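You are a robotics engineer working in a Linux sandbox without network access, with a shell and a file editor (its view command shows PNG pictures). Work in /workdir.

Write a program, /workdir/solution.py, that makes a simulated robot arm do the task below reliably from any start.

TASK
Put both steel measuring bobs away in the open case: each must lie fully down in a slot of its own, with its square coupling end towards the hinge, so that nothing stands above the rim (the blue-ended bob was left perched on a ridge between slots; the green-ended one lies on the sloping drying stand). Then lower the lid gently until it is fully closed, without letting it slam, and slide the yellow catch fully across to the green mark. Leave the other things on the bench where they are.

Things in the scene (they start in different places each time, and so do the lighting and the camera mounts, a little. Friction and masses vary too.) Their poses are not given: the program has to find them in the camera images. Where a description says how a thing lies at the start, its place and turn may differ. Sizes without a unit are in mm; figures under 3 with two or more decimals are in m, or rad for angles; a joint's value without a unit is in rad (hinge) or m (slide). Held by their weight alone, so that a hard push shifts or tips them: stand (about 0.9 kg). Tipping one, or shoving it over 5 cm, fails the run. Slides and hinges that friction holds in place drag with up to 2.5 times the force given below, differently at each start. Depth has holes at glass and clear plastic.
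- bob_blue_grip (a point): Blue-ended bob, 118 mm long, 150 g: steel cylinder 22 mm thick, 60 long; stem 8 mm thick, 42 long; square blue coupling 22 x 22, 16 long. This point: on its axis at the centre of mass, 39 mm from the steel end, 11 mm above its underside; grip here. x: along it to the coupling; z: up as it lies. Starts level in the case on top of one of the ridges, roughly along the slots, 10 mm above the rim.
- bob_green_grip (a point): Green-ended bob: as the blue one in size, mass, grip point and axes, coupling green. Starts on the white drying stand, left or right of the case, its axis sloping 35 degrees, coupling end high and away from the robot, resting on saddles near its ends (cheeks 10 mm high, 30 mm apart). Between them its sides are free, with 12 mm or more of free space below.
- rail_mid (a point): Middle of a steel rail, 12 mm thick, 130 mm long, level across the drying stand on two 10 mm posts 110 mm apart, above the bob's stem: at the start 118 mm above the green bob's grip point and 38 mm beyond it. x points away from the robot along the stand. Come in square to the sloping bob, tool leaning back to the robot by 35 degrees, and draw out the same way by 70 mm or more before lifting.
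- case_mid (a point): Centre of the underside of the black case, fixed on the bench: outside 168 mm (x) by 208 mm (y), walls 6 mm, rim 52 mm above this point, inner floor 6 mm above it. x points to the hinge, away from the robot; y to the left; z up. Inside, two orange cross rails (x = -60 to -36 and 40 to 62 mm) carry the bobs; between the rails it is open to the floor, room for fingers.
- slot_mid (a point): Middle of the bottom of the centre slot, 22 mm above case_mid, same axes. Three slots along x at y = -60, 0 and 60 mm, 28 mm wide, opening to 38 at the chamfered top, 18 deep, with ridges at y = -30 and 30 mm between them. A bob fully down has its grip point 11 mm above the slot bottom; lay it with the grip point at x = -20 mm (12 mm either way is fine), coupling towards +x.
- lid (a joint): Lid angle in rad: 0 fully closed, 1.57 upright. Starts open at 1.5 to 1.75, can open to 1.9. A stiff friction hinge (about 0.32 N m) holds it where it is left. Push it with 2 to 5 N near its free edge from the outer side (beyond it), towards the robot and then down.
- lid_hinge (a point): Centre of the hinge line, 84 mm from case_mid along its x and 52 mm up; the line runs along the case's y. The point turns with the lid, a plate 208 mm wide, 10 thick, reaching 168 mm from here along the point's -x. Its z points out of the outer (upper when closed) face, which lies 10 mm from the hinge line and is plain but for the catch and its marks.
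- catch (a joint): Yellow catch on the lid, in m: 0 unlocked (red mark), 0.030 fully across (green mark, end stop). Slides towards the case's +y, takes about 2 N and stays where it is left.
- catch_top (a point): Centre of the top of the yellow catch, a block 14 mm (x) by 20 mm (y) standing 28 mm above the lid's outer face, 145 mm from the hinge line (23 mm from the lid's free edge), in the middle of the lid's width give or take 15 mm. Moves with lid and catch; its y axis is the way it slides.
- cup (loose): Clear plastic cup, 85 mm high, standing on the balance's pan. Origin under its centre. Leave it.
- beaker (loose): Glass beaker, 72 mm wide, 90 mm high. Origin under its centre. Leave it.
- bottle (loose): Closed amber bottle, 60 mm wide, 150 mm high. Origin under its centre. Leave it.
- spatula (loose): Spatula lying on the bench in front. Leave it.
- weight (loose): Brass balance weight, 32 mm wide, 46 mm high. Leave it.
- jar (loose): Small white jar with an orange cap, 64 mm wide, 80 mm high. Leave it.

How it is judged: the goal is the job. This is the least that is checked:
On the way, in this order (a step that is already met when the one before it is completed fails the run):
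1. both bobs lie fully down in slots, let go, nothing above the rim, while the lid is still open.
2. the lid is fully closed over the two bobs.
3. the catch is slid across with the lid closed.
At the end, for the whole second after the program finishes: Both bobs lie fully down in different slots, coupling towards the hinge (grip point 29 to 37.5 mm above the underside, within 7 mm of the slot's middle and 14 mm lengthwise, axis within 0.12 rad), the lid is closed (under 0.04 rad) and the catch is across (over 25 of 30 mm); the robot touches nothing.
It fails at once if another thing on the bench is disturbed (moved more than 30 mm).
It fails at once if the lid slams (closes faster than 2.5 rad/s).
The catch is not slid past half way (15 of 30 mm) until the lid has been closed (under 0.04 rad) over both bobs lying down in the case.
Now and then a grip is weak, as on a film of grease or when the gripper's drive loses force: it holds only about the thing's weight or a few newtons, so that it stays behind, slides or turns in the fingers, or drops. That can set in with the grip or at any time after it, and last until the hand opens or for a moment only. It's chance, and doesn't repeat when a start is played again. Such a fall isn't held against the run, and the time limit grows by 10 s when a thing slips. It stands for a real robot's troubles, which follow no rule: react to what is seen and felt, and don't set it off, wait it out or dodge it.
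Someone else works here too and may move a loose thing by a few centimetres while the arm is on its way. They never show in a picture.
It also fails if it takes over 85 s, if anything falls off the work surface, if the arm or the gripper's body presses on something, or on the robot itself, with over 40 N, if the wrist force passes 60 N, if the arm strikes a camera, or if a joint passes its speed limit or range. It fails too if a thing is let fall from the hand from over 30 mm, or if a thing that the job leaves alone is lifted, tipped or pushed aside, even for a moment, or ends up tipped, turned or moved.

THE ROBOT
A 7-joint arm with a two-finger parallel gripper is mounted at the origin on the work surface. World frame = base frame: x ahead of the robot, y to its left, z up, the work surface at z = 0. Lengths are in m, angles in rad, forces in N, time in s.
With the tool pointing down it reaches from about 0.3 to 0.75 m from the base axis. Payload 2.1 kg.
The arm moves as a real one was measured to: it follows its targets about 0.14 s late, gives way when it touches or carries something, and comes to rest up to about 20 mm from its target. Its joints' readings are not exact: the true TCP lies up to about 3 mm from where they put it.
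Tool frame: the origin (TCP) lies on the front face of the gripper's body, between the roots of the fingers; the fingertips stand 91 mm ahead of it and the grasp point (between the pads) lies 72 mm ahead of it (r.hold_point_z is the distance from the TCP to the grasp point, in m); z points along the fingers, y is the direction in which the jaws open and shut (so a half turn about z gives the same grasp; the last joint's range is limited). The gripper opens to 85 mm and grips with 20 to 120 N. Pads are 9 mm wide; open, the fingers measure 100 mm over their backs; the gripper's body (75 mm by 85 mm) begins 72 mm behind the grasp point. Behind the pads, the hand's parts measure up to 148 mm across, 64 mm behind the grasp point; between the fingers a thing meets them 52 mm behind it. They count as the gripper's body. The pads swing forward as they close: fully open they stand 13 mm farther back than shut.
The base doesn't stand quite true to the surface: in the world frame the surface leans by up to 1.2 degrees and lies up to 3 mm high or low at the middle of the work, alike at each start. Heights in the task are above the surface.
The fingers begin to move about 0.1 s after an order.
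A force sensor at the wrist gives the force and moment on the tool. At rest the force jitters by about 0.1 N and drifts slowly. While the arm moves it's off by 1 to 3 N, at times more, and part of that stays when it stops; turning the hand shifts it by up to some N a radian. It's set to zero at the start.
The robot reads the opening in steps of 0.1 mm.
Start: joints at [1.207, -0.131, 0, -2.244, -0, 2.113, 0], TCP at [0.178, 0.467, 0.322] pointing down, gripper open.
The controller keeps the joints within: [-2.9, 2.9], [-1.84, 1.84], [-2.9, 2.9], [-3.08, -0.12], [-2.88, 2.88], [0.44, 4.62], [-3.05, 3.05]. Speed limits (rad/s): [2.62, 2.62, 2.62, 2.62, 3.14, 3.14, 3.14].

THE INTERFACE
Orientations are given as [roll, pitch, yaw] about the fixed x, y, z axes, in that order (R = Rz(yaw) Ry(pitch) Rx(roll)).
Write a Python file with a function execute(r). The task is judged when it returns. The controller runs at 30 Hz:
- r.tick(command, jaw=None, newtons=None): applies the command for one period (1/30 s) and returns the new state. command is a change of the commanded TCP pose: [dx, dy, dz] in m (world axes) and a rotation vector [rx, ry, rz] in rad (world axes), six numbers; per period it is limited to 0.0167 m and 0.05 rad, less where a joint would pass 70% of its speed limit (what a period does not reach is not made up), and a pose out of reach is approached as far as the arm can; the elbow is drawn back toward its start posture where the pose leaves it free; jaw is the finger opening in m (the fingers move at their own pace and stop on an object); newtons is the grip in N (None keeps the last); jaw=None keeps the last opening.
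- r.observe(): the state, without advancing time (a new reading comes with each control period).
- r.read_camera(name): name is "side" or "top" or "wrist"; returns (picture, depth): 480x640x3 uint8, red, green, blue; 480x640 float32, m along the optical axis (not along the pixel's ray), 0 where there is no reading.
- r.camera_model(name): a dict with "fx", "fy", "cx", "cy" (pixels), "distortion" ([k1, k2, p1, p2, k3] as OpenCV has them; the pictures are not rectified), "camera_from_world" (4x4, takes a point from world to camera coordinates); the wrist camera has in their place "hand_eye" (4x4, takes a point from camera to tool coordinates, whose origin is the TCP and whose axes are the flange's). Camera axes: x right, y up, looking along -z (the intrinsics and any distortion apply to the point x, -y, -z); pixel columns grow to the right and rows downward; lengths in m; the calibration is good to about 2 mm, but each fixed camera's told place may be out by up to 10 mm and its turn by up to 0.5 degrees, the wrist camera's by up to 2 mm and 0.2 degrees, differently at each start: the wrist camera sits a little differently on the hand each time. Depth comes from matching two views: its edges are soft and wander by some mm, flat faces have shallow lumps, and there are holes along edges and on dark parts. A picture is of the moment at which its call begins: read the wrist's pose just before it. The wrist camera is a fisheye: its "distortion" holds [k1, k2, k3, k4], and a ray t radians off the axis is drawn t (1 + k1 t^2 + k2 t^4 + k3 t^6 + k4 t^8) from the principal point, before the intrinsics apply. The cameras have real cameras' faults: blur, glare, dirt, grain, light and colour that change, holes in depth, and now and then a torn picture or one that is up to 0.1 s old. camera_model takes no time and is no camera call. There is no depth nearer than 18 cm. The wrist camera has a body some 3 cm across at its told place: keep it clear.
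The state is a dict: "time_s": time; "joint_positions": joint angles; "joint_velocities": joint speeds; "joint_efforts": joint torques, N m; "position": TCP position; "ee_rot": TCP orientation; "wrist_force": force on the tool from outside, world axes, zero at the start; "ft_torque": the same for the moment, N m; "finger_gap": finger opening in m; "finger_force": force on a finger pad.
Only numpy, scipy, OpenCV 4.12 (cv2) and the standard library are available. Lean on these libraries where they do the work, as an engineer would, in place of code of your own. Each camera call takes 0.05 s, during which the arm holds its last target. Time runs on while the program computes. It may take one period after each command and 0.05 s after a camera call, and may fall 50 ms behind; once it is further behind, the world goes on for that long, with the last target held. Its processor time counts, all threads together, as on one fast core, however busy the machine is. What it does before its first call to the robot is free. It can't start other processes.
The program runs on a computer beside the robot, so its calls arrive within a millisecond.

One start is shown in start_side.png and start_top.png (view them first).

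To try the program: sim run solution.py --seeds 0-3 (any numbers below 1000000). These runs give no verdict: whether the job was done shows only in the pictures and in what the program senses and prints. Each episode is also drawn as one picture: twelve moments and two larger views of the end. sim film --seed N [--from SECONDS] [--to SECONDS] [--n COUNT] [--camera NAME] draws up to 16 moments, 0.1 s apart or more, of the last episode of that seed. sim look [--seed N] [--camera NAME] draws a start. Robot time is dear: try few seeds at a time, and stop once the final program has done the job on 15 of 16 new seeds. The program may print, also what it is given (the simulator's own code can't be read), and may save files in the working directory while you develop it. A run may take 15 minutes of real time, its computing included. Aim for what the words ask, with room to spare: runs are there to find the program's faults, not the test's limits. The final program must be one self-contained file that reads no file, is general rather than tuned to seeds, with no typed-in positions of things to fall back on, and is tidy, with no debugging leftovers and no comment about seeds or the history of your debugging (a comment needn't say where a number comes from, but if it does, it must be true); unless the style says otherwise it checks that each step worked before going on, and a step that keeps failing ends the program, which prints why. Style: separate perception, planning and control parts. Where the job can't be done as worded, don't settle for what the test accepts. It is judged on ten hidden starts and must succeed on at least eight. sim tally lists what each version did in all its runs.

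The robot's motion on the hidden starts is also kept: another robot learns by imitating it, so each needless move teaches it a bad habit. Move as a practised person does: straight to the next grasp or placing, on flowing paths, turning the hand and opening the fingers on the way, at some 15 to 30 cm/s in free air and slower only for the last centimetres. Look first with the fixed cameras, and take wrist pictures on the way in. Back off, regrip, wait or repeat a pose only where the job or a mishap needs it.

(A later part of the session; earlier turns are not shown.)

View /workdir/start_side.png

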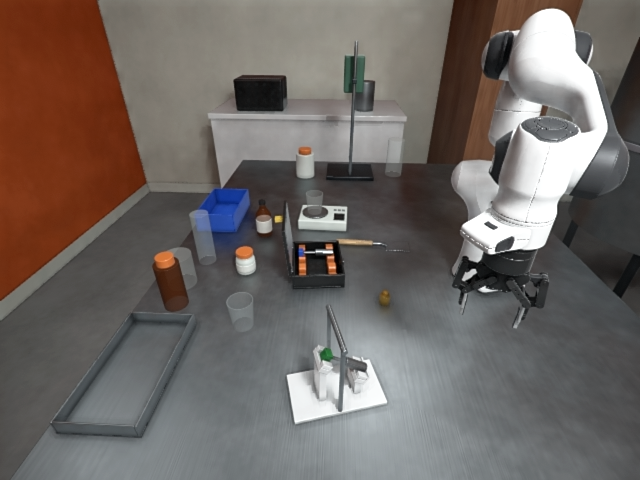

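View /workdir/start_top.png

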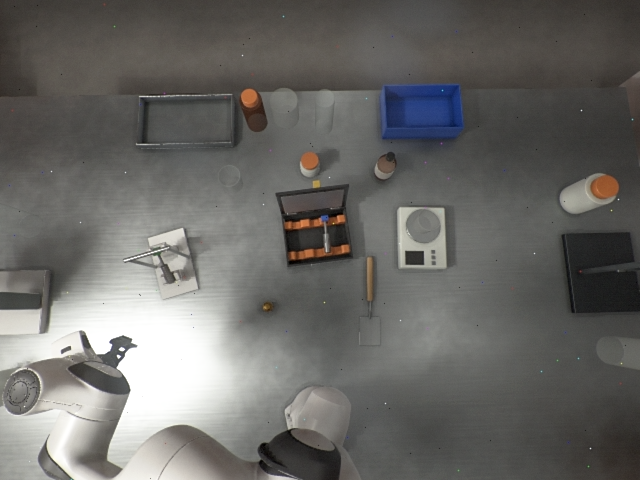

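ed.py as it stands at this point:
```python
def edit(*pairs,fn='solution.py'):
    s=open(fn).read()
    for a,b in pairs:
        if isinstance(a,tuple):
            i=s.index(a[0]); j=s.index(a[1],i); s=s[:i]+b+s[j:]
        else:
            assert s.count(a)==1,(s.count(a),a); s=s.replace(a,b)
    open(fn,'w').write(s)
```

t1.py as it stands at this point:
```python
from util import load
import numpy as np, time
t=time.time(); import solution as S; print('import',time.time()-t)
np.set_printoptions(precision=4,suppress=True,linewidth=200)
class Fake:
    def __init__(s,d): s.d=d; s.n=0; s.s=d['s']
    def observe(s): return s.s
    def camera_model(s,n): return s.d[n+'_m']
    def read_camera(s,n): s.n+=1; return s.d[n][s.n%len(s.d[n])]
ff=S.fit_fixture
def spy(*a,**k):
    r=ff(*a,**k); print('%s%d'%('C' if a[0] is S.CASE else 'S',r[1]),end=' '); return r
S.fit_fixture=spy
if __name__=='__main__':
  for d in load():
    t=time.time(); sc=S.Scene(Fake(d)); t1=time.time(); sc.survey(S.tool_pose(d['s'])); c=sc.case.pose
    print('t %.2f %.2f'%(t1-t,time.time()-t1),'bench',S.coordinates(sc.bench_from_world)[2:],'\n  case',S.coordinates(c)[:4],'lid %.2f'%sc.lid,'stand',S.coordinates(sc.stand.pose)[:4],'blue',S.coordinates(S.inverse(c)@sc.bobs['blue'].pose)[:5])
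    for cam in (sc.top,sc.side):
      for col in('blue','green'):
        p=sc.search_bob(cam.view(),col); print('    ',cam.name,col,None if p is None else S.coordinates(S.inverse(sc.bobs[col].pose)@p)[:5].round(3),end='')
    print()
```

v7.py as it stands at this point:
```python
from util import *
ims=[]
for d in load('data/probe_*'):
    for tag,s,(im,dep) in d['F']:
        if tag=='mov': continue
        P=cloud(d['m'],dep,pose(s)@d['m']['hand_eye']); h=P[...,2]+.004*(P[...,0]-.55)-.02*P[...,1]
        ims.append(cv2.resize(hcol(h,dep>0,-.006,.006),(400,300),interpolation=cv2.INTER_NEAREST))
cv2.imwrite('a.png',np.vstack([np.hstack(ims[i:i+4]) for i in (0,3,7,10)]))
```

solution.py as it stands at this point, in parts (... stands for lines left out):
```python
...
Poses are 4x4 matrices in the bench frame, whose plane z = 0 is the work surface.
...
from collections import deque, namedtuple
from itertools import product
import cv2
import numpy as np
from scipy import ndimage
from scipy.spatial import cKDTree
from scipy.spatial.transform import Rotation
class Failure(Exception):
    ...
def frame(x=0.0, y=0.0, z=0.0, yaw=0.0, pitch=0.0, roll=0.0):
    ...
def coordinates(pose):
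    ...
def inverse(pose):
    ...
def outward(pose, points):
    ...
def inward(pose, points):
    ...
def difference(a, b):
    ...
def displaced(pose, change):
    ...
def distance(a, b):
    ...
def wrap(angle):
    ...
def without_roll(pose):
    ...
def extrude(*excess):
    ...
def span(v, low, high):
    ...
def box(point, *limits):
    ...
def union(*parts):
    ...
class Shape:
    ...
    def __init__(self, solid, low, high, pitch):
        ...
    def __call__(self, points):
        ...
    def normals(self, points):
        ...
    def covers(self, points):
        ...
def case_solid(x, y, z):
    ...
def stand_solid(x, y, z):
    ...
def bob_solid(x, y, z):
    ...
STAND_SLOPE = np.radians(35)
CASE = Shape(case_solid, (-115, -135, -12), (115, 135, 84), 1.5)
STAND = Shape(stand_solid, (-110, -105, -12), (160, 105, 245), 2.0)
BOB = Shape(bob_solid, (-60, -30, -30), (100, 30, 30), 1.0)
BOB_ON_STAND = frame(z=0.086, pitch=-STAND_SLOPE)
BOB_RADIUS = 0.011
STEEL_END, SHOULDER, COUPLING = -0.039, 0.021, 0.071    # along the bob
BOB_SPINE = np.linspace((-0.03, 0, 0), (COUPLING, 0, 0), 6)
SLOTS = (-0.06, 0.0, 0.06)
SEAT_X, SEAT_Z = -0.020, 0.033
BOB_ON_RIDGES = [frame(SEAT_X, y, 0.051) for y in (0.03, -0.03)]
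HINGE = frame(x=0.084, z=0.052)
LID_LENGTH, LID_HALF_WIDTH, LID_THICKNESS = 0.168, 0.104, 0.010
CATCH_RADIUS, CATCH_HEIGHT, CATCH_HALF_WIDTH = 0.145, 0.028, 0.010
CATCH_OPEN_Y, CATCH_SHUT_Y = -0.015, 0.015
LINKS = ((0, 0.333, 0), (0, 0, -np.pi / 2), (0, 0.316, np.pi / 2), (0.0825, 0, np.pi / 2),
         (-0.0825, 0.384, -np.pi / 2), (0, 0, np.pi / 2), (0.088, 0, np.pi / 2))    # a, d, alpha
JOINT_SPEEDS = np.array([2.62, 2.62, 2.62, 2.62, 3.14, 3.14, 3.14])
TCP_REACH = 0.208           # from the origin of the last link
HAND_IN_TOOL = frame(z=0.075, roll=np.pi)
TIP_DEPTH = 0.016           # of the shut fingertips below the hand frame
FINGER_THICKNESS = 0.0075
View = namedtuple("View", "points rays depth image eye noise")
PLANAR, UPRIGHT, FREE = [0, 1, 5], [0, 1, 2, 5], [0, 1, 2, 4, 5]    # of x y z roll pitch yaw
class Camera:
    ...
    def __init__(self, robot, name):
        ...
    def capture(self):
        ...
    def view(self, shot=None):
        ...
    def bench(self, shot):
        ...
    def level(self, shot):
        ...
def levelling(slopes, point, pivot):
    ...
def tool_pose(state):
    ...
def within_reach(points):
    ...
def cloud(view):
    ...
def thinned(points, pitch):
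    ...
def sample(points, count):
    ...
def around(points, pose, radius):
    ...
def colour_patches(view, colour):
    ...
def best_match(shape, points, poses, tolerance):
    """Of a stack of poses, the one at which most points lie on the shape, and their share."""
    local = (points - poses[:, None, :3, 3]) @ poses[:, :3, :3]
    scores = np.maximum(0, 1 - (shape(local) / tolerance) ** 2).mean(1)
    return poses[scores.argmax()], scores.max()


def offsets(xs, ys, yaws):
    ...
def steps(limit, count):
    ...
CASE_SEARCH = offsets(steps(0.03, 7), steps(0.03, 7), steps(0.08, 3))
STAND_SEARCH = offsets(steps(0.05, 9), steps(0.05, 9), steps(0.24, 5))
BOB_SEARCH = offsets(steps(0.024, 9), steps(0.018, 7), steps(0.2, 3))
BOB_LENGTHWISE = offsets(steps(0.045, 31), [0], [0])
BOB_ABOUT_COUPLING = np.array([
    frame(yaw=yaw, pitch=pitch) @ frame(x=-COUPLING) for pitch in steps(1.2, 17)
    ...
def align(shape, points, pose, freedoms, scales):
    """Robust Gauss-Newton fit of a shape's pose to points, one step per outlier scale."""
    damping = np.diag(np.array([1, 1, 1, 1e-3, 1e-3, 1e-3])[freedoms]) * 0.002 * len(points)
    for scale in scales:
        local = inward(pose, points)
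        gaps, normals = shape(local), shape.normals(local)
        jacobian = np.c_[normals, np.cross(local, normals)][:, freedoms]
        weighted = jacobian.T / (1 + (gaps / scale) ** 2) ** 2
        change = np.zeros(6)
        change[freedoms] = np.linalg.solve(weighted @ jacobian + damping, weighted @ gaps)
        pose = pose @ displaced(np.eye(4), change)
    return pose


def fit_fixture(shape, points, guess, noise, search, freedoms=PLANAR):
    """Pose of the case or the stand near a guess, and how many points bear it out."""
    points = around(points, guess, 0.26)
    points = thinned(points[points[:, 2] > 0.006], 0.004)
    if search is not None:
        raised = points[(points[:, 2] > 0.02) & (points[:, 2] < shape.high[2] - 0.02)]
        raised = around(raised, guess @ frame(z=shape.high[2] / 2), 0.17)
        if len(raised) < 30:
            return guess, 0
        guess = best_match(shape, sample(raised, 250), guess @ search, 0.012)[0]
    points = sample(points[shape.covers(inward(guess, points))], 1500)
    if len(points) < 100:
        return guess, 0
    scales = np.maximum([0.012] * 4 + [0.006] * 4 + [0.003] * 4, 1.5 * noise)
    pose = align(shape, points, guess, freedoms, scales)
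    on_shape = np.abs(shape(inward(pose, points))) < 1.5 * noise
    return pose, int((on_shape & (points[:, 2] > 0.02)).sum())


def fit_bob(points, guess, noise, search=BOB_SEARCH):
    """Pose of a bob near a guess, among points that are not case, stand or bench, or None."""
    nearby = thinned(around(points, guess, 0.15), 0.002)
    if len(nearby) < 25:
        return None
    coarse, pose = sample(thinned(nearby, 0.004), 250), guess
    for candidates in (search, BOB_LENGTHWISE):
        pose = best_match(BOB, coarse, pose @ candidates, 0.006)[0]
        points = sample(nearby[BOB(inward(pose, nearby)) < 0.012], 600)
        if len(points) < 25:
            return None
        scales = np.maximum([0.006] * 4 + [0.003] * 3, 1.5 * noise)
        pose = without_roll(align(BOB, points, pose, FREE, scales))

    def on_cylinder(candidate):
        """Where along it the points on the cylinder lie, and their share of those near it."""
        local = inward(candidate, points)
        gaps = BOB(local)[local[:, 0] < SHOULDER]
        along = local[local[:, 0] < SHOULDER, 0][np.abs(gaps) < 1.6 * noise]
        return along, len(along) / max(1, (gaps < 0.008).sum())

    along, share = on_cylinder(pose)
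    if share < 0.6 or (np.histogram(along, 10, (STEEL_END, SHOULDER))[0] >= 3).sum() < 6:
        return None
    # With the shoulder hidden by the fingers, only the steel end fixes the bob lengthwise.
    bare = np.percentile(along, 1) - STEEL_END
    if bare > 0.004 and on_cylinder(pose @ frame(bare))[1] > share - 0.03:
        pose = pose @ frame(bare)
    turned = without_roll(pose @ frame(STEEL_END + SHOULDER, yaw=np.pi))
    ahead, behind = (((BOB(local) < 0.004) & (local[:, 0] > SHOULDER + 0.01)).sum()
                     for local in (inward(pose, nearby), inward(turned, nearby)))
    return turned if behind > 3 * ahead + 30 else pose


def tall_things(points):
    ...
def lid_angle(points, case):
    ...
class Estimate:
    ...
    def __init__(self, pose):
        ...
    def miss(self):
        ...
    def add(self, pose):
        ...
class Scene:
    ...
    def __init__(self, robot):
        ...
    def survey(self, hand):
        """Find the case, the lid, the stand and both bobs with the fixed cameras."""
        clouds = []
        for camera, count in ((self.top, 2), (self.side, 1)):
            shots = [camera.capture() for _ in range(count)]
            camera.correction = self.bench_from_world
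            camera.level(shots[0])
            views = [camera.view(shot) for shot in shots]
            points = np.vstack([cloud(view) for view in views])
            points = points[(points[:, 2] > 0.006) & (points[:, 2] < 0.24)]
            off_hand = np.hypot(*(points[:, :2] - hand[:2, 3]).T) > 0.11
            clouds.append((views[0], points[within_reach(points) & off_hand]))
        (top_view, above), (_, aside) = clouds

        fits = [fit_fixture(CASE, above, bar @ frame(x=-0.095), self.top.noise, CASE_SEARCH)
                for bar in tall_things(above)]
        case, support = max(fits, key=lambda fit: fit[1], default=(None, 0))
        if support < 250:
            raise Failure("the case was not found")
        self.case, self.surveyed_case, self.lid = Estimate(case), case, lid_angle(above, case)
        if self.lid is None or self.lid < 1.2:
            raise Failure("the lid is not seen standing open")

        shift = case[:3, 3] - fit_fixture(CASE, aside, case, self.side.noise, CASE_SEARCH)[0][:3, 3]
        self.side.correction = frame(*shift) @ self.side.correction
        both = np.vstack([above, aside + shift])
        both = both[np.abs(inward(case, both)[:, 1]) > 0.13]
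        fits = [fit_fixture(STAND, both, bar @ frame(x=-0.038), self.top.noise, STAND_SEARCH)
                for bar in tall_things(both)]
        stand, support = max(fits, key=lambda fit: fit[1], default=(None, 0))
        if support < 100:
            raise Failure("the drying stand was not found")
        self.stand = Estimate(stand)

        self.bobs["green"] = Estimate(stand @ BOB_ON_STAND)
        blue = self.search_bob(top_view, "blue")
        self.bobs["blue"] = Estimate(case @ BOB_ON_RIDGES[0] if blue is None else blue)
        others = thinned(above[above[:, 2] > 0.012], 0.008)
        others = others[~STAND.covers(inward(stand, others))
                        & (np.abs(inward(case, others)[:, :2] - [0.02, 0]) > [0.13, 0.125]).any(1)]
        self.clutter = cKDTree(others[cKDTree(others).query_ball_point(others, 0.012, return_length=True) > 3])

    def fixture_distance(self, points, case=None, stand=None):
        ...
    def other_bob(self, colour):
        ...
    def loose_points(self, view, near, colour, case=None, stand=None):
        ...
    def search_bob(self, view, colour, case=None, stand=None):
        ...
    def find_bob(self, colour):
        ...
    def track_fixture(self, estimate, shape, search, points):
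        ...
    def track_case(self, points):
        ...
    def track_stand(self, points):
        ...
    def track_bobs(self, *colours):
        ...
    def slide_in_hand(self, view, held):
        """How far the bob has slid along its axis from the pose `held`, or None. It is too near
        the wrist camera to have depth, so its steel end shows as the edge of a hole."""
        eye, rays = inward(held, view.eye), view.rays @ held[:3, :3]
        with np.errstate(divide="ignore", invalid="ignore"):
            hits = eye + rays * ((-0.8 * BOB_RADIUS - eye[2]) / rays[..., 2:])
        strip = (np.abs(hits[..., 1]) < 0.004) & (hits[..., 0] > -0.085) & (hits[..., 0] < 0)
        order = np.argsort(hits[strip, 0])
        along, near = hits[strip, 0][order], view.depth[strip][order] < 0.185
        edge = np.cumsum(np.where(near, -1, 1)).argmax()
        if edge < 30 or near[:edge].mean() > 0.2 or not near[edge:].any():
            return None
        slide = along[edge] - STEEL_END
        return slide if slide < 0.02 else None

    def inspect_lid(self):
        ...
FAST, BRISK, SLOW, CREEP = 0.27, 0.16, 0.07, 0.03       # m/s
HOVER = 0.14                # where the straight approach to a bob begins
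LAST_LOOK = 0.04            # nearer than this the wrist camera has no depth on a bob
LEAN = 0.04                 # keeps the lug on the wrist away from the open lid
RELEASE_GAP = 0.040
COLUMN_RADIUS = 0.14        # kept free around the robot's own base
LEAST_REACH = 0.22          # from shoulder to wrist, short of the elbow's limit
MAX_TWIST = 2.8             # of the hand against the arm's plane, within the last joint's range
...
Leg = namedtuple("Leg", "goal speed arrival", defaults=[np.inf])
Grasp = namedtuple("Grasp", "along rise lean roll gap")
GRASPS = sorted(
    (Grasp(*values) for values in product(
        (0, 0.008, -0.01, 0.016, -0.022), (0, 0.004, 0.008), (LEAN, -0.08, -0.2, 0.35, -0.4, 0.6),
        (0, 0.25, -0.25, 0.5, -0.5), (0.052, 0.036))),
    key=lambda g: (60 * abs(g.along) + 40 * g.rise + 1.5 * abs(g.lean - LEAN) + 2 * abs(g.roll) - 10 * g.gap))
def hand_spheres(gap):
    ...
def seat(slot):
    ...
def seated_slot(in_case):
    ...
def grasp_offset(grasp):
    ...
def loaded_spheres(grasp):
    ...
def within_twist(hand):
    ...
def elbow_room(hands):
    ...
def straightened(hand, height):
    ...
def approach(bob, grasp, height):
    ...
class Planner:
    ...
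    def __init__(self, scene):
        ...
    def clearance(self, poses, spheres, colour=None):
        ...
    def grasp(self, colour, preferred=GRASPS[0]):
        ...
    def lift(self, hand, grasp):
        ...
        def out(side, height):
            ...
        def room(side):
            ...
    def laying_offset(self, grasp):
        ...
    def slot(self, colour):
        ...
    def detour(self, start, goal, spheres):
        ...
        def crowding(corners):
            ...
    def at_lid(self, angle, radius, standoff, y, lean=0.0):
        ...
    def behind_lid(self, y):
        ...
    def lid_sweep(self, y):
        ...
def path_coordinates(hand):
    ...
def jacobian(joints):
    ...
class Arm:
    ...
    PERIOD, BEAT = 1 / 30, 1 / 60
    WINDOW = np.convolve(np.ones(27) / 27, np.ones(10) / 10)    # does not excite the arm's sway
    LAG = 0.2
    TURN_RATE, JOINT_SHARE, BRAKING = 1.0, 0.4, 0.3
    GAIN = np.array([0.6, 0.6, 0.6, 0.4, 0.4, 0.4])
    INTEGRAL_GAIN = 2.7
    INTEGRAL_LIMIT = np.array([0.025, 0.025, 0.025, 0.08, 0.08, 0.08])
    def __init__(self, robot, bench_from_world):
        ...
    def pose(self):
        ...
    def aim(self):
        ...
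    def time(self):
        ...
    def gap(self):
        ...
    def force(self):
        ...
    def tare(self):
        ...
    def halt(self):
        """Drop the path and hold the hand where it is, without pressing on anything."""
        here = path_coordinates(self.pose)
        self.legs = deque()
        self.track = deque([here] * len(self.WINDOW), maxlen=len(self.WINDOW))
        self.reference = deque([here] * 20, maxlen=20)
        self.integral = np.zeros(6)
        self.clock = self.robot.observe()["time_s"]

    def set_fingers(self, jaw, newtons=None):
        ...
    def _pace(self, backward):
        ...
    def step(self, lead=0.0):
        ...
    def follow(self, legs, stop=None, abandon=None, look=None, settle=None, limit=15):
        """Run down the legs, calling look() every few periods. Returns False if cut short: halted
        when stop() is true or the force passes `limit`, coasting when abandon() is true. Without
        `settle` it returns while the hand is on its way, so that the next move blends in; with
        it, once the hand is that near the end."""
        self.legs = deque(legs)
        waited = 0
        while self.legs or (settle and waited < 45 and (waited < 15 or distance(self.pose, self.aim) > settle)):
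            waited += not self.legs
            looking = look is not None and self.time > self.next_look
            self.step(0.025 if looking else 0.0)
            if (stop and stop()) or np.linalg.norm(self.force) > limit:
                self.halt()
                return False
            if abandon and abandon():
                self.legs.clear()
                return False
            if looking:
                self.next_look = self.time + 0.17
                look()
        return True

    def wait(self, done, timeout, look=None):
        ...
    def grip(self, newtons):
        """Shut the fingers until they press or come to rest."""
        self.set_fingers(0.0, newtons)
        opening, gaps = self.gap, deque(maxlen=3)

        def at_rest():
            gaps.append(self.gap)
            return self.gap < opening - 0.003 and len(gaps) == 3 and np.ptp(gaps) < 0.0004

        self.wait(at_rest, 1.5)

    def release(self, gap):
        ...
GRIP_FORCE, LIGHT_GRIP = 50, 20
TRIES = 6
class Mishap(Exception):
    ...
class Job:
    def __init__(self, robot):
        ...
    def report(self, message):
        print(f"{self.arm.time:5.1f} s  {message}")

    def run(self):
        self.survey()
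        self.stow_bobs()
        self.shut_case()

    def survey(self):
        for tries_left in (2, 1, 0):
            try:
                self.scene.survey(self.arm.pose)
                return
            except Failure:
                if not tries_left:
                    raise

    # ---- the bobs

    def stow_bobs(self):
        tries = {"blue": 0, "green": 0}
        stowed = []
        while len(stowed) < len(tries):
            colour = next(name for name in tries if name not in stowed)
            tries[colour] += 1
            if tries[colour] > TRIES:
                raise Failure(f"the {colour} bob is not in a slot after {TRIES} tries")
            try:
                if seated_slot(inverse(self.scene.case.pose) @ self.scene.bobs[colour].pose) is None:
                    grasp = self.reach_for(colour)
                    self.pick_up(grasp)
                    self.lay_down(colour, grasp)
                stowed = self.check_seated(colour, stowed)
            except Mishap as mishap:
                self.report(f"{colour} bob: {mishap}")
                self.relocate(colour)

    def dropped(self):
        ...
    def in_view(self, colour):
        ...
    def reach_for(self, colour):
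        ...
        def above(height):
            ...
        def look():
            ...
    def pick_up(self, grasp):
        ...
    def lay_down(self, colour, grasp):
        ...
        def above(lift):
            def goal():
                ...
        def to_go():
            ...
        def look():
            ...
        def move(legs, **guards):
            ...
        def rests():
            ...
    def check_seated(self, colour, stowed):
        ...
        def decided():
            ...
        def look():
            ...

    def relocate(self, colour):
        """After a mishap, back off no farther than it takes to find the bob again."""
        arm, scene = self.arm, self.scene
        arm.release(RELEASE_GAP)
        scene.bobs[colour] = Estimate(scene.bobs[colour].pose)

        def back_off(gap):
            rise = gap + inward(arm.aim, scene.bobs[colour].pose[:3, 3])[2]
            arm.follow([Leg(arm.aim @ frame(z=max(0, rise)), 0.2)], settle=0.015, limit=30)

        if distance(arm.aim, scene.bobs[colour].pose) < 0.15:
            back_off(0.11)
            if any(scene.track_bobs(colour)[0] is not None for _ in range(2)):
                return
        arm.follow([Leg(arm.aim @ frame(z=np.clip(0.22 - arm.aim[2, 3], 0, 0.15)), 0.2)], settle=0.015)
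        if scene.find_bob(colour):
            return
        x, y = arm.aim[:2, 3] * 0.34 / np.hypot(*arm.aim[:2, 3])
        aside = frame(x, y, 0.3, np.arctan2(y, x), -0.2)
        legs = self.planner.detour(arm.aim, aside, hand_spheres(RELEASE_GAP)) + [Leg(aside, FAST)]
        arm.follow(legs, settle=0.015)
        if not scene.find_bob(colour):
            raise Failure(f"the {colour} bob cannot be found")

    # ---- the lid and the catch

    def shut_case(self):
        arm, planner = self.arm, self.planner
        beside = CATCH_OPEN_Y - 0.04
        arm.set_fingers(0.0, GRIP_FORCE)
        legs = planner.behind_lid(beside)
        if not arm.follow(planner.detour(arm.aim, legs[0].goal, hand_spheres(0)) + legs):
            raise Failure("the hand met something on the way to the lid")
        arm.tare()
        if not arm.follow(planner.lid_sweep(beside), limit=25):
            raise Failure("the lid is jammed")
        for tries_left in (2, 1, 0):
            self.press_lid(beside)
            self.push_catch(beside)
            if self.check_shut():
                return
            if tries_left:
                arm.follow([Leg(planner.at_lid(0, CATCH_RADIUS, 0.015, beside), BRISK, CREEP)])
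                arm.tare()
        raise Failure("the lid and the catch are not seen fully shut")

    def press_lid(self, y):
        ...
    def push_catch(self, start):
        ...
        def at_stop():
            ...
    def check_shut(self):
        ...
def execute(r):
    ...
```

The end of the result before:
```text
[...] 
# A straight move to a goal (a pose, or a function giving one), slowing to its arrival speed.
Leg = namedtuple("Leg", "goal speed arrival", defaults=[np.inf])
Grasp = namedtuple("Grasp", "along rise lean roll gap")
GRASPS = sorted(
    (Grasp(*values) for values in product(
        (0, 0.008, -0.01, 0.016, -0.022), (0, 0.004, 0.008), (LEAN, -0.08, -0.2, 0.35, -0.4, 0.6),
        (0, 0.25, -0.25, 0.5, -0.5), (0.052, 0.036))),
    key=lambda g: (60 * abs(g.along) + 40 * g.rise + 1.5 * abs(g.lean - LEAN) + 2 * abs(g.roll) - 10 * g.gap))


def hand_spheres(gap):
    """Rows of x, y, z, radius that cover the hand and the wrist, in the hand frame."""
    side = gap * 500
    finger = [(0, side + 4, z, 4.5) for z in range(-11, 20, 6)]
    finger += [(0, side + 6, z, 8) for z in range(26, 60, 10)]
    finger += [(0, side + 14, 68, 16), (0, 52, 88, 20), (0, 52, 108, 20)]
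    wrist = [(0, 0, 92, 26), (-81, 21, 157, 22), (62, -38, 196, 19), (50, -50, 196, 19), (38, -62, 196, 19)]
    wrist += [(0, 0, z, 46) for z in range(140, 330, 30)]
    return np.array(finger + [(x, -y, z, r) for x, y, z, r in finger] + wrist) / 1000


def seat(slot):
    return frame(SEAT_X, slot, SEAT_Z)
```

```bash
cd /workdir; cat > e15.py <<'E'
from ed import edit
edit(
('''most points lie on the shape, and their share."""''','''most points lie on the shape."""'''),
('return poses[scores.argmax()], scores.max()','return poses[scores.argmax()]'),
('guess @ search, 0.012)[0]','guess @ search, 0.012)'),('pose @ candidates, 0.006)[0]','pose @ candidates, 0.006)'),
('''        jacobian = np.c_[normals, np.cross(local, normals)][:, freedoms]
        weighted = jacobian.T''','''        slopes = np.c_[normals, np.cross(local, normals)][:, freedoms]
        weighted = slopes.T'''),('weighted @ jacobian + damping','weighted @ slopes + damping'),
('''        order = np.argsort(hits''','''        if not strip.any():
            return None
        order = np.argsort(hits'''),
('''        self.bobs["green"] = Estimate(stand''','''        # These only aim the wrist camera: no bob is gripped before that camera has seen it.
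        self.bobs["green"] = Estimate(stand'''),
('''        self.clock = self.robot.observe()["time_s"]
''','''        self.clock = self.robot.observe()["time_s"]
        self.calm_at = self.clock + 0.2     # by then the force that caused the halt has died down
'''),
('if (stop and stop()) or np.linalg.norm(self.force) > limit:','if self.time > self.calm_at and ((stop and stop()) or np.linalg.norm(self.force) > limit):'),
('Shut the fingers until they press or come to rest.','Shut the fingers and hold still until they come to rest.'),
(('''        def back_off(gap):''','''            if any(scene.track_bobs'''),'''        if distance(arm.aim, scene.bobs[colour].pose) < 0.15:
            rise = max(0, 0.11 + inward(arm.aim, scene.bobs[colour].pose[:3, 3])[2])
            arm.follow([Leg(arm.aim @ frame(z=rise), 0.2)], settle=0.015, limit=30)
'''),
('''        scene.bobs[colour] = Estimate(scene.bobs[colour].pose)

''','''        scene.bobs[colour] = Estimate(scene.bobs[colour].pose)
'''),
('''    def survey(self):
        for tries_left''','''    def survey(self):
        """Survey the bench, with fresh pictures if the first ones do not show everything."""
        for tries_left'''),
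('''    def stow_bobs(self):
''','''    def stow_bobs(self):
        """Stow the blue bob, then the green one, going back to either if it is not in its slot."""
'''),
('''    def shut_case(self):
''','''    def shut_case(self):
        """Push the lid down with the shut fingers beside the catch, then push the catch across."""
'''),
)
E
python e15.py; cat > t6.py <<'E'
from t1 import *
S.fit_fixture=ff
St=load(); d=load('data/probe_*')[0]; f=Fake(dict(St[4])); sc=S.Scene(f); sc.survey(S.tool_pose(f.s)); rng=np.random.default_rng(0)
for _,s,(im,dep) in d['F'][3::4]:
    for I,D in ((im*0,dep*0),(im,dep*0),(im*0+255,dep*(rng.random(dep.shape)<.01)),(im,np.roll(dep,90,1))):
        f.s=s; f.d['wrist']=[(I,D.astype(np.float32))]; sc.track_bobs('blue','green'); sc.track_bobs('green'); sc.inspect_lid(); sc.slide_in_hand(sc.wrist.view(),S.tool_pose(s)@S.HAND_IN_TOOL)
print('degenerate frames ok', sc.find_bob('blue'))
E
OMP_NUM_THREADS=1 python -W error t6.py; awk 'length>120' solution.py; sim run solution.py --seeds 100-107
```

```text
import 1.2955846786499023
degenerate frames ok True
seed 100: ran (25.28 s, 0.22 s of it while the program computed)
  peaks (forces smoothed over 0.04 s; joint_speed as a share of its limit): {'wrist_N': 16.08, 'joint_speed': 0.41}
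  printed:
      7.6 s  blue bob: it lies in its slot
     16.6 s  green bob: it lies in its slot
     21.1 s  the lid is down
     23.9 s  done: lid at 0.005 rad, catch 32 mm across
seed 101: ran (25.94 s, 0.17 s of it while the program computed)
  peaks (forces smoothed over 0.04 s; joint_speed as a share of its limit): {'wrist_N': 19.77, 'joint_speed': 0.48}
  printed:
      7.8 s  blue bob: it lies in its slot
     17.2 s  green bob: it lies in its slot
     21.7 s  the lid is down
     24.6 s  done: lid at 0.006 rad, catch 32 mm across
seed 102: ran (25.08 s, 0.17 s of it while the program computed)
  peaks (forces smoothed over 0.04 s; joint_speed as a share of its limit): {'wrist_N': 23.22, 'joint_speed': 0.42}
  printed:
      7.5 s  blue bob: it lies in its slot
     16.6 s  green bob: it lies in its slot
     21.0 s  the lid is down
     23.7 s  done: lid at 0.005 rad, catch 32 mm across
seed 103: ran (24.81 s, 0.17 s of it while the program computed)
  peaks (forces smoothed over 0.04 s; joint_speed as a share of its limit): {'wrist_N': 15.45, 'joint_speed': 0.4}
  printed:
      7.8 s  blue bob: it lies in its slot
     16.1 s  green bob: it lies in its slot
     20.5 s  the lid is down
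     23.5 s  done: lid at 0.005 rad, catch 32 mm across
seed 104: ran (24.97 s, 0.12 s of it while the program computed)
  peaks (forces smoothed over 0.04 s; joint_speed as a share of its limit): {'wrist_N': 18.51, 'joint_speed': 0.41}
  printed:
      7.5 s  blue bob: it lies in its slot
     16.1 s  green bob: it lies in its slot
     20.8 s  the lid is down
     23.6 s  done: lid at 0.008 rad, catch 32 mm across
seed 105: ran (25.27 s, 0.16 s of it while the program computed)
  peaks (forces smoothed over 0.04 s; joint_speed as a share of its limit): {'wrist_N': 23.29, 'joint_speed': 0.41}
  printed:
      7.1 s  blue bob: it lies in its slot
     16.7 s  green bob: it lies in its slot
     21.1 s  the lid is down
     23.9 s  done: lid at 0.005 rad, catch 33 mm across
seed 106: ran (25.25 s, 0.25 s of it while the program computed)
  peaks (forces smoothed over 0.04 s; joint_speed as a share of its limit): {'wrist_N': 17.7, 'joint_speed': 0.43}
  printed:
      8.0 s  blue bob: it lies in its slot
     16.5 s  green bob: it lies in its slot
     20.9 s  the lid is down
     23.9 s  done: lid at 0.004 rad, catch 33 mm across
seed 107: ran (25.63 s, 0.18 s of it while the program computed)
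  peaks (forces smoothed over 0.04 s; joint_speed as a share of its limit): {'wrist_N': 19.43, 'joint_speed': 0.48}
  printed:
      7.7 s  blue bob: it lies in its slot
     16.9 s  green bob: it lies in its slot
     21.5 s  the lid is down
     24.3 s  done: lid at 0.004 rad, catch 31 mm across
seed 100 drawn, picture: /workdir/pics/film_45_100.png
seed 101 drawn, picture: /workdir/pics/film_45_101.png
seed 102 drawn, picture: /workdir/pics/film_45_102.png
seed 103 drawn, picture: /workdir/pics/film_45_103.png
seed 104 drawn, picture: /workdir/pics/film_45_104.png
seed 105 drawn, picture: /workdir/pics/film_45_105.png
seed 106 drawn, picture: /workdir/pics/film_45_106.png
seed 107 drawn, picture: /workdir/pics/film_45_107.png
8 run
Exception ignored in: <_io.FileIO name='data/start_1799217842180.pkl' mode='rb' closefd=True>
Traceback (most recent call last):
  File "/workdir/util.py", line 3, in load
    def load(p='data/start_*.pkl'): return [pickle.load(open(f,'rb')) for f in sorted(glob.glob(p))]
ResourceWarning: unclosed file <_io.BufferedReader name='data/start_1799217842180.pkl'>
Exception ignored in: <_io.FileIO name='data/start_1799217868808.pkl' mode='rb' closefd=True>
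Traceback (most recent call last):
  File "/workdir/util.py", line 3, in load
    def load(p='data/start_*.pkl'): return [pickle.load(open(f,'rb')) for f in sorted(glob.glob(p))]
ResourceWarning: unclosed file <_io.BufferedReader name='data/start_1799217868808.pkl'>
Exception ignored in: <_io.FileIO name='data/start_1799217868890.pkl' mode='rb' closefd=True>
Traceback (most recent call last):
  File "/workdir/util.py", line 3, in load
    def load(p='data/start_*.pkl'): return [pickle.load(open(f,'rb')) for f in sorted(glob.glob(p))]
ResourceWarning: unclosed file <_io.BufferedReader name='data/start_1799217868890.pkl'>
Exception ignored in: <_io.FileIO name='data/start_1799217869727.pkl' mode='rb' closefd=True>
Traceback (most recent call last):
  File "/workdir/util.py", line 3, in load
    def load(p='data/start_*.pkl'): return [pickle.load(open(f,'rb')) for f in sorted(glob.glob(p))]
ResourceWarning: unclosed file <_io.BufferedReader name='data/start_1799217869727.pkl'>
Exception ignored in: <_io.FileIO name='data/start_1799217870182.pkl' mode='rb' closefd=True>
Traceback (most recent call last):
  File "/workdir/util.py", line 3, in load
    def load(p='data/start_*.pkl'): return [pickle.load(open(f,'rb')) for f in sorted(glob.glob(p))]
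ResourceWarning: unclosed file <_io.BufferedReader name='data/start_1799217870182.pkl'>
Exception ignored in: <_io.FileIO name='data/start_1799217884936.pkl' mode='rb' closefd=True>
Traceback (most recent call last):
  File "/workdir/util.py", line 3, in load
    def load(p='data/start_*.pkl'): return [pickle.load(open(f,'rb')) for f in sorted(glob.glob(p))]
ResourceWarning: unclosed file <_io.BufferedReader name='data/start_1799217884936.pkl'>
Exception ignored in: <_io.FileIO name='data/start_1799217885577.pkl' mode='rb' closefd=True>
Traceback (most recent call last):
  File "/workdir/util.py", line 3, in load
    def load(p='data/start_*.pkl'): return [pickle.load(open(f,'rb')) for f in sorted(glob.glob(p))]
ResourceWarning: unclosed file <_io.BufferedReader name='data/start_1799217885577.pkl'>
Exception ignored in: <_io.FileIO name='data/start_1799217885847.pkl' mode='rb' closefd=True>
Traceback (most recent call last):
  File "/workdir/util.py", line 3, in load
    def load(p='data/start_*.pkl'): return [pickle.load(open(f,'rb')) for f in sorted(glob.glob(p))]
ResourceWarning: unclosed file <_io.BufferedReader name='data/start_1799217885847.pkl'>
Exception ignored in: <_io.FileIO name='data/start_1799217887348.pkl' mode='rb' closefd=True>
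Traceback (most recent call last):
  File "/workdir/util.py", line 3, in load
    def load(p='data/start_*.pkl'): return [pickle.load(open(f,'rb')) for f in sorted(glob.glob(p))]
ResourceWarning: unclosed file <_io.BufferedReader name='data/start_1799217887348.pkl'>
Exception ignored in: <_io.FileIO name='data/start_1799217896234.pkl' mode='rb' closefd=True>
Traceback (most recent call last):
  File "/workdir/util.py", line 3, in load
    def load(p='data/start_*.pkl'): return [pickle.load(open(f,'rb')) for f in sorted(glob.glob(p))]
ResourceWarning: unclosed file <_io.BufferedReader name='data/start_1799217896234.pkl'>
Exception ignored in: <_io.FileIO name='data/start_1799217897278.pkl' mode='rb' closefd=True>
Traceback (most recent call last):
  File "/workdir/util.py", line 3, in load
    def load(p='data/start_*.pkl'): return [pickle.load(open(f,'rb')) for f in sorted(glob.glob(p))]
ResourceWarning: unclosed file <_io.BufferedReader name='data/start_1799217897278.pkl'>
Exception ignored in: <_io.FileIO name='data/start_1799217897714.pkl' mode='rb' closefd=True>
Traceback (most recent call last):
  File "/workdir/util.py", line 3, in load
    def load(p='data/start_*.pkl'): return [pickle.load(open(f,'rb')) for f in sorted(glob.glob(p))]
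ResourceWarning: unclosed file <_io.BufferedReader name='data/start_1799217897714.pkl'>
Exception ignored in: <_io.FileIO name='data/probe_1799218134599.pkl' mode='rb' closefd=True>
Traceback (most recent call last):
  File "/workdir/util.py", line 3, in load
    def load(p='data/start_*.pkl'): return [pickle.load(open(f,'rb')) for f in sorted(glob.glob(p))]
ResourceWarning: unclosed file <_io.BufferedReader name='data/probe_1799218134599.pkl'>
Exception ignored in: <_io.FileIO name='data/probe_1799218135433.pkl' mode='rb' closefd=True>
Traceback (most recent call last):
  File "/workdir/util.py", line 3, in load
    def load(p='data/start_*.pkl'): return [pickle.load(open(f,'rb')) for f in sorted(glob.glob(p))]
ResourceWarning: unclosed file <_io.BufferedReader name='data/probe_1799218135433.pkl'>
```

```bash
cd /workdir; sim run solution.py --seeds 108-115; sim tally | tail -3; python - <<'E'
import cv2,glob,numpy as np
F=[sorted(glob.glob('pics/film_*_%d.png'%s))[-1] for s in range(100,116)]
T=[]
for s,f in zip(range(100,116),F):
    im=cv2.resize(cv2.imread(f)[675:],(900,338),interpolation=cv2.INTER_AREA); im=np.hstack([im[60:280,110:400],im[60:280,520:830]]); cv2.putText(im,str(s),(4,20),0,.7,(0,255,255),2); T.append(im)
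T+=[T[0]*0]*2
cv2.imwrite('a.png',np.vstack([np.hstack(T[i:i+3]) for i in range(0,18,3)]))
E
```

View /workdir/a.png

```text
seed 108: ran (26.03 s, 0.17 s of it while the program computed)
  peaks (forces smoothed over 0.04 s; joint_speed as a share of its limit): {'wrist_N': 17.61, 'joint_speed': 0.48}
  printed:
      7.8 s  blue bob: it lies in its slot
     17.1 s  green bob: it lies in its slot
     21.7 s  the lid is down
     24.7 s  done: lid at 0.006 rad, catch 32 mm across
seed 109: ran (23.93 s, 0.17 s of it while the program computed)
  peaks (forces smoothed over 0.04 s; joint_speed as a share of its limit): {'wrist_N': 21.39, 'joint_speed': 0.53}
  printed:
      6.9 s  blue bob: it lies in its slot
     15.3 s  green bob: it lies in its slot
     19.9 s  the lid is down
     22.6 s  done: lid at 0.009 rad, catch 32 mm across
seed 110: ran (25.44 s, 0.16 s of it while the program computed)
  peaks (forces smoothed over 0.04 s; joint_speed as a share of its limit): {'wrist_N': 17.44, 'joint_speed': 0.41}
  printed:
      7.7 s  blue bob: it lies in its slot
     16.8 s  green bob: it lies in its slot
     21.3 s  the lid is down
     24.1 s  done: lid at 0.004 rad, catch 32 mm across
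seed 111: ran (26.37 s, 0.16 s of it while the program computed)
  peaks (forces smoothed over 0.04 s; joint_speed as a share of its limit): {'wrist_N': 18.07, 'joint_speed': 0.38}
  printed:
      7.8 s  blue bob: it lies in its slot
     17.6 s  green bob: it lies in its slot
     22.0 s  the lid is down
     25.0 s  done: lid at 0.005 rad, catch 31 mm across
seed 112: ran (24.44 s, 0.12 s of it while the program computed)
  peaks (forces smoothed over 0.04 s; joint_speed as a share of its limit): {'wrist_N': 18.93, 'joint_speed': 0.43}
  printed:
      7.4 s  blue bob: it lies in its slot
     15.7 s  green bob: it lies in its slot
     20.1 s  the lid is down
     23.1 s  done: lid at 0.006 rad, catch 31 mm across
seed 113: ran (25.33 s, 0.13 s of it while the program computed)
  peaks (forces smoothed over 0.04 s; joint_speed as a share of its limit): {'wrist_N': 16.46, 'joint_speed': 0.49}
  printed:
      7.9 s  blue bob: it lies in its slot
     16.6 s  green bob: it lies in its slot
     21.0 s  the lid is down
     24.0 s  done: lid at 0.005 rad, catch 32 mm across
seed 114: ran (24.07 s, 0.17 s of it while the program computed)
  peaks (forces smoothed over 0.04 s; joint_speed as a share of its limit): {'wrist_N': 21.97, 'joint_speed': 0.44}
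  printed:
      7.2 s  blue bob: it lies in its slot
     15.6 s  green bob: it lies in its slot
     19.9 s  the lid is down
     22.7 s  done: lid at 0.005 rad, catch 32 mm across
seed 115: ran (25.1 s, 0.17 s of it while the program computed)
  peaks (forces smoothed over 0.04 s; joint_speed as a share of its limit): {'wrist_N': 20.44, 'joint_speed': 0.45}
  printed:
      7.5 s  blue bob: it lies in its slot
     16.5 s  green bob: it lies in its slot
     20.9 s  the lid is down
     23.8 s  done: lid at 0.005 rad, catch 32 mm across
seed 108 drawn, picture: /workdir/pics/film_53_108.png
seed 109 drawn, picture: /workdir/pics/film_53_109.png
seed 110 drawn, picture: /workdir/pics/film_53_110.png
seed 111 drawn, picture: /workdir/pics/film_53_111.png
seed 112 drawn, picture: /workdir/pics/film_53_112.png
seed 113 drawn, picture: /workdir/pics/film_53_113.png
seed 114 drawn, picture: /workdir/pics/film_53_114.png
seed 115 drawn, picture: /workdir/pics/film_53_115.png
8 run
version 8, dev.py: 1 runs, on seeds 16; peak wrist force 16 N, highest fall 0 mm, largest shift of a thing to be left alone 1 mm
version 9, dev.py: 4 runs, on seeds 18-21; peak wrist force 21 N, highest fall 61 mm, largest shift of a thing to be left alone 11 mm
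version 10, solution.py as it stands: 16 runs, on seeds 100-115; peak wrist force 23 N, highest fall 0 mm, largest shift of a thing to be left alone 4 mm
```

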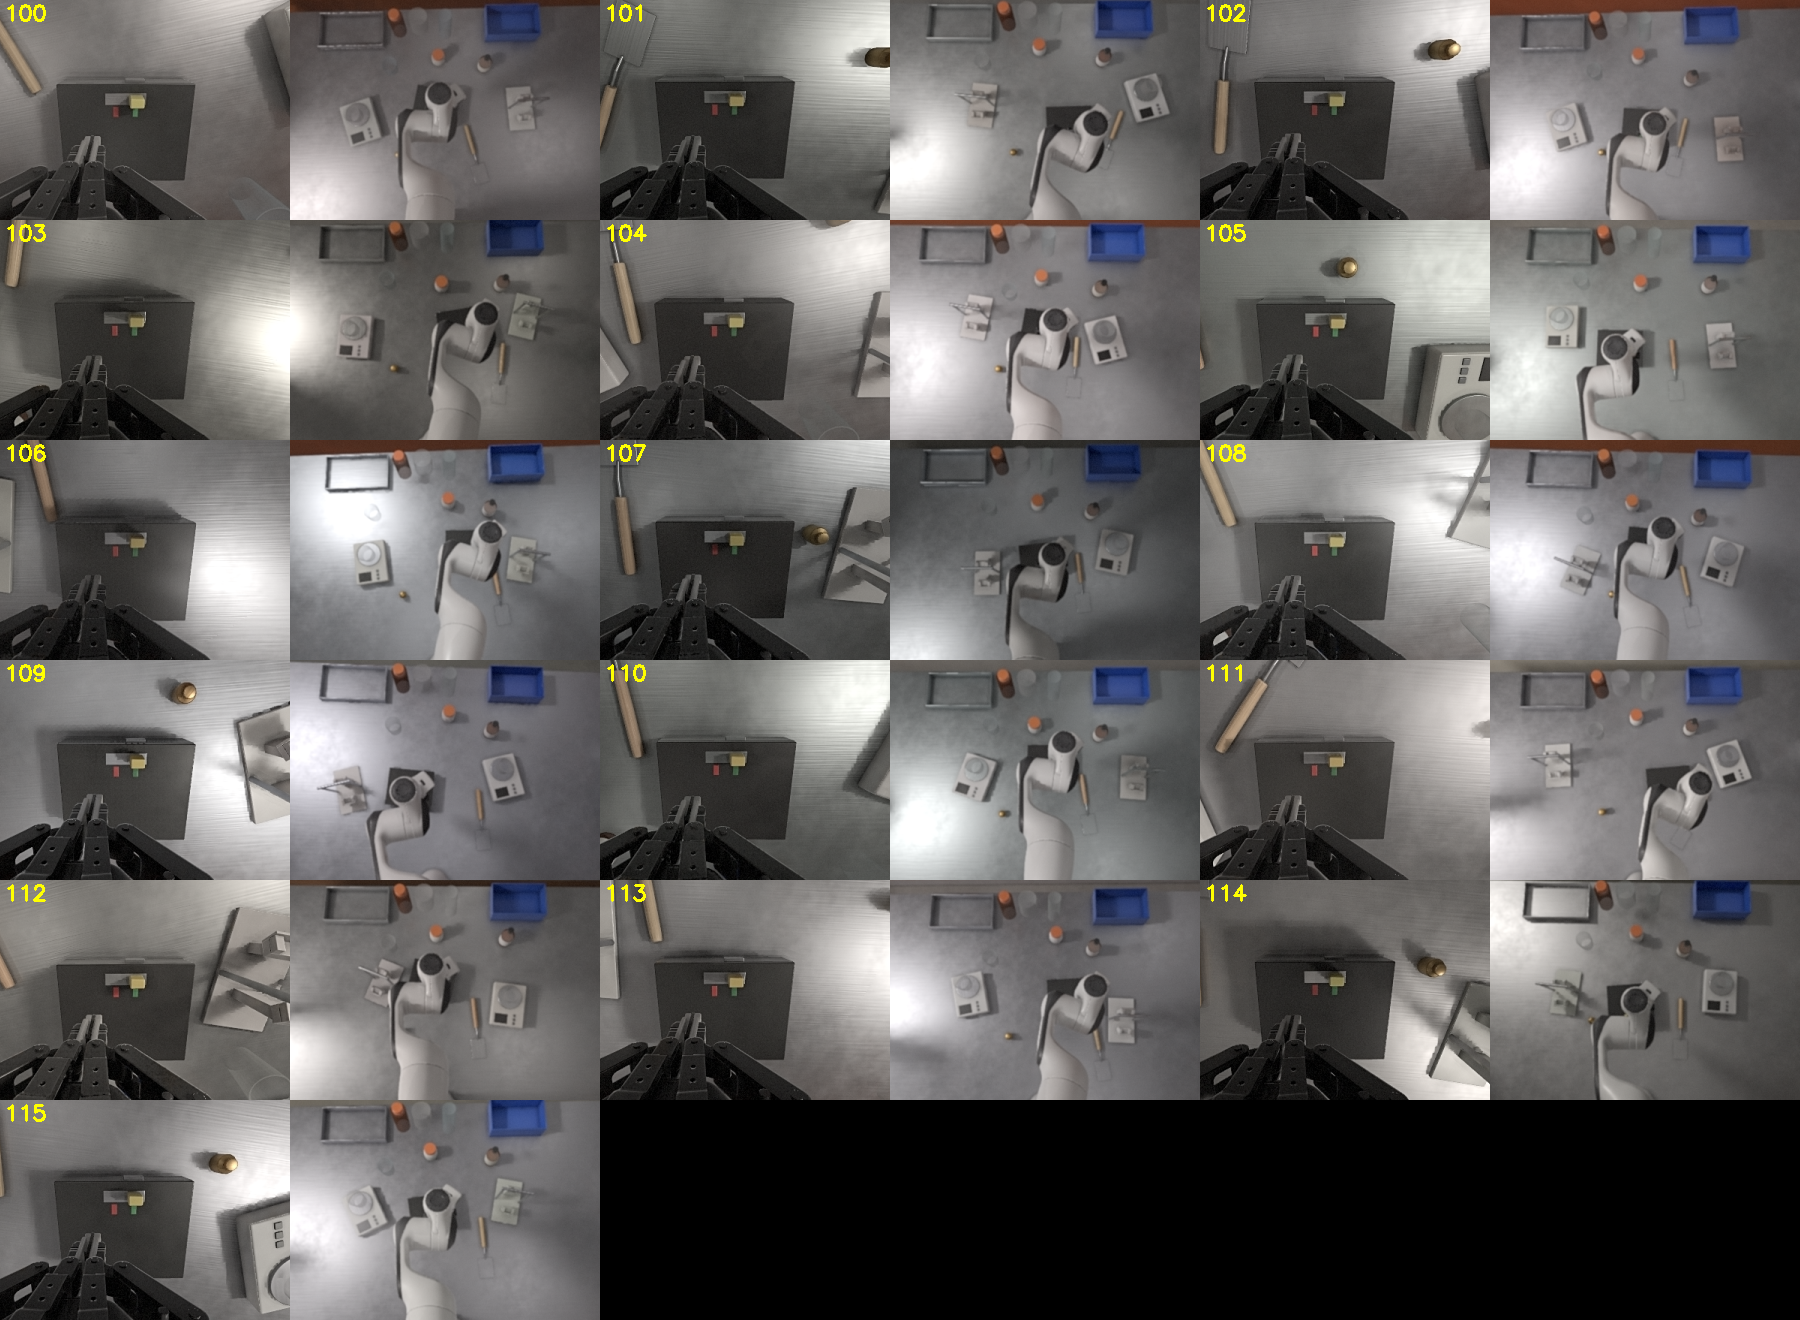

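```bash
cd /workdir; p=$(sim film --seed 112 --from 7.3 --to 16.6 --n 16 --camera wrist | awk '{print $2}'); cp $p b.png; mkdir -p dev && mv e[0-9]*.py t[0-9].py v[0-9]*.py *.txt armsim.py clr.py dev.py ed.py grab.py mk.py mont.py off.py probe.py show.py tune.py util.py simx.npy data top_m.png side_m.png a.png c.png dev/; rm -rf __pycache__; ls; grep -nE "open\(|pickle|seed" solution.py; sim tally | tail -1
```

View /workdir/b.png

```text
b.png
dev
pics
solution.py
start_side.png
start_top.png
version 10, solution.py as it stands: 16 runs, on seeds 100-115; peak wrist force 23 N, highest fall 0 mm, largest shift of a thing to be left alone 4 mm
```

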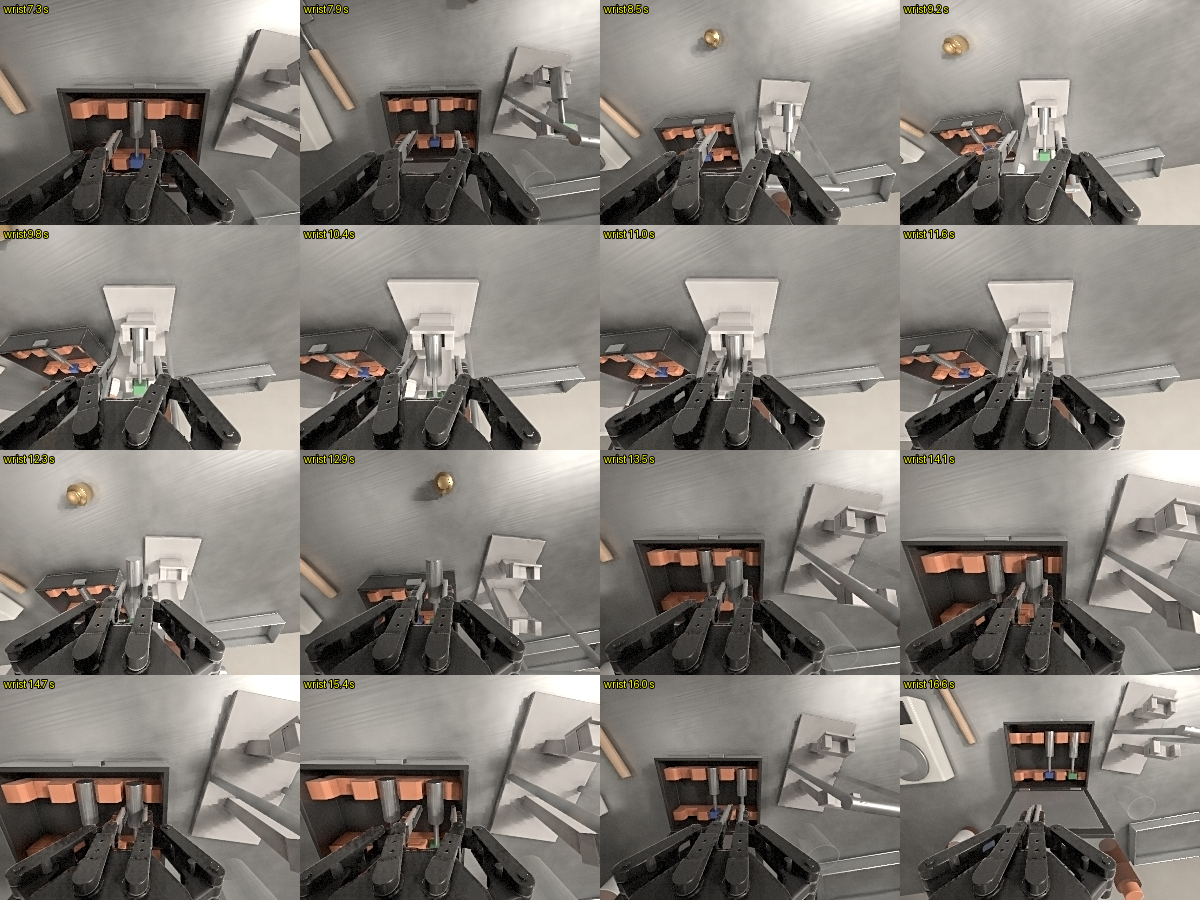

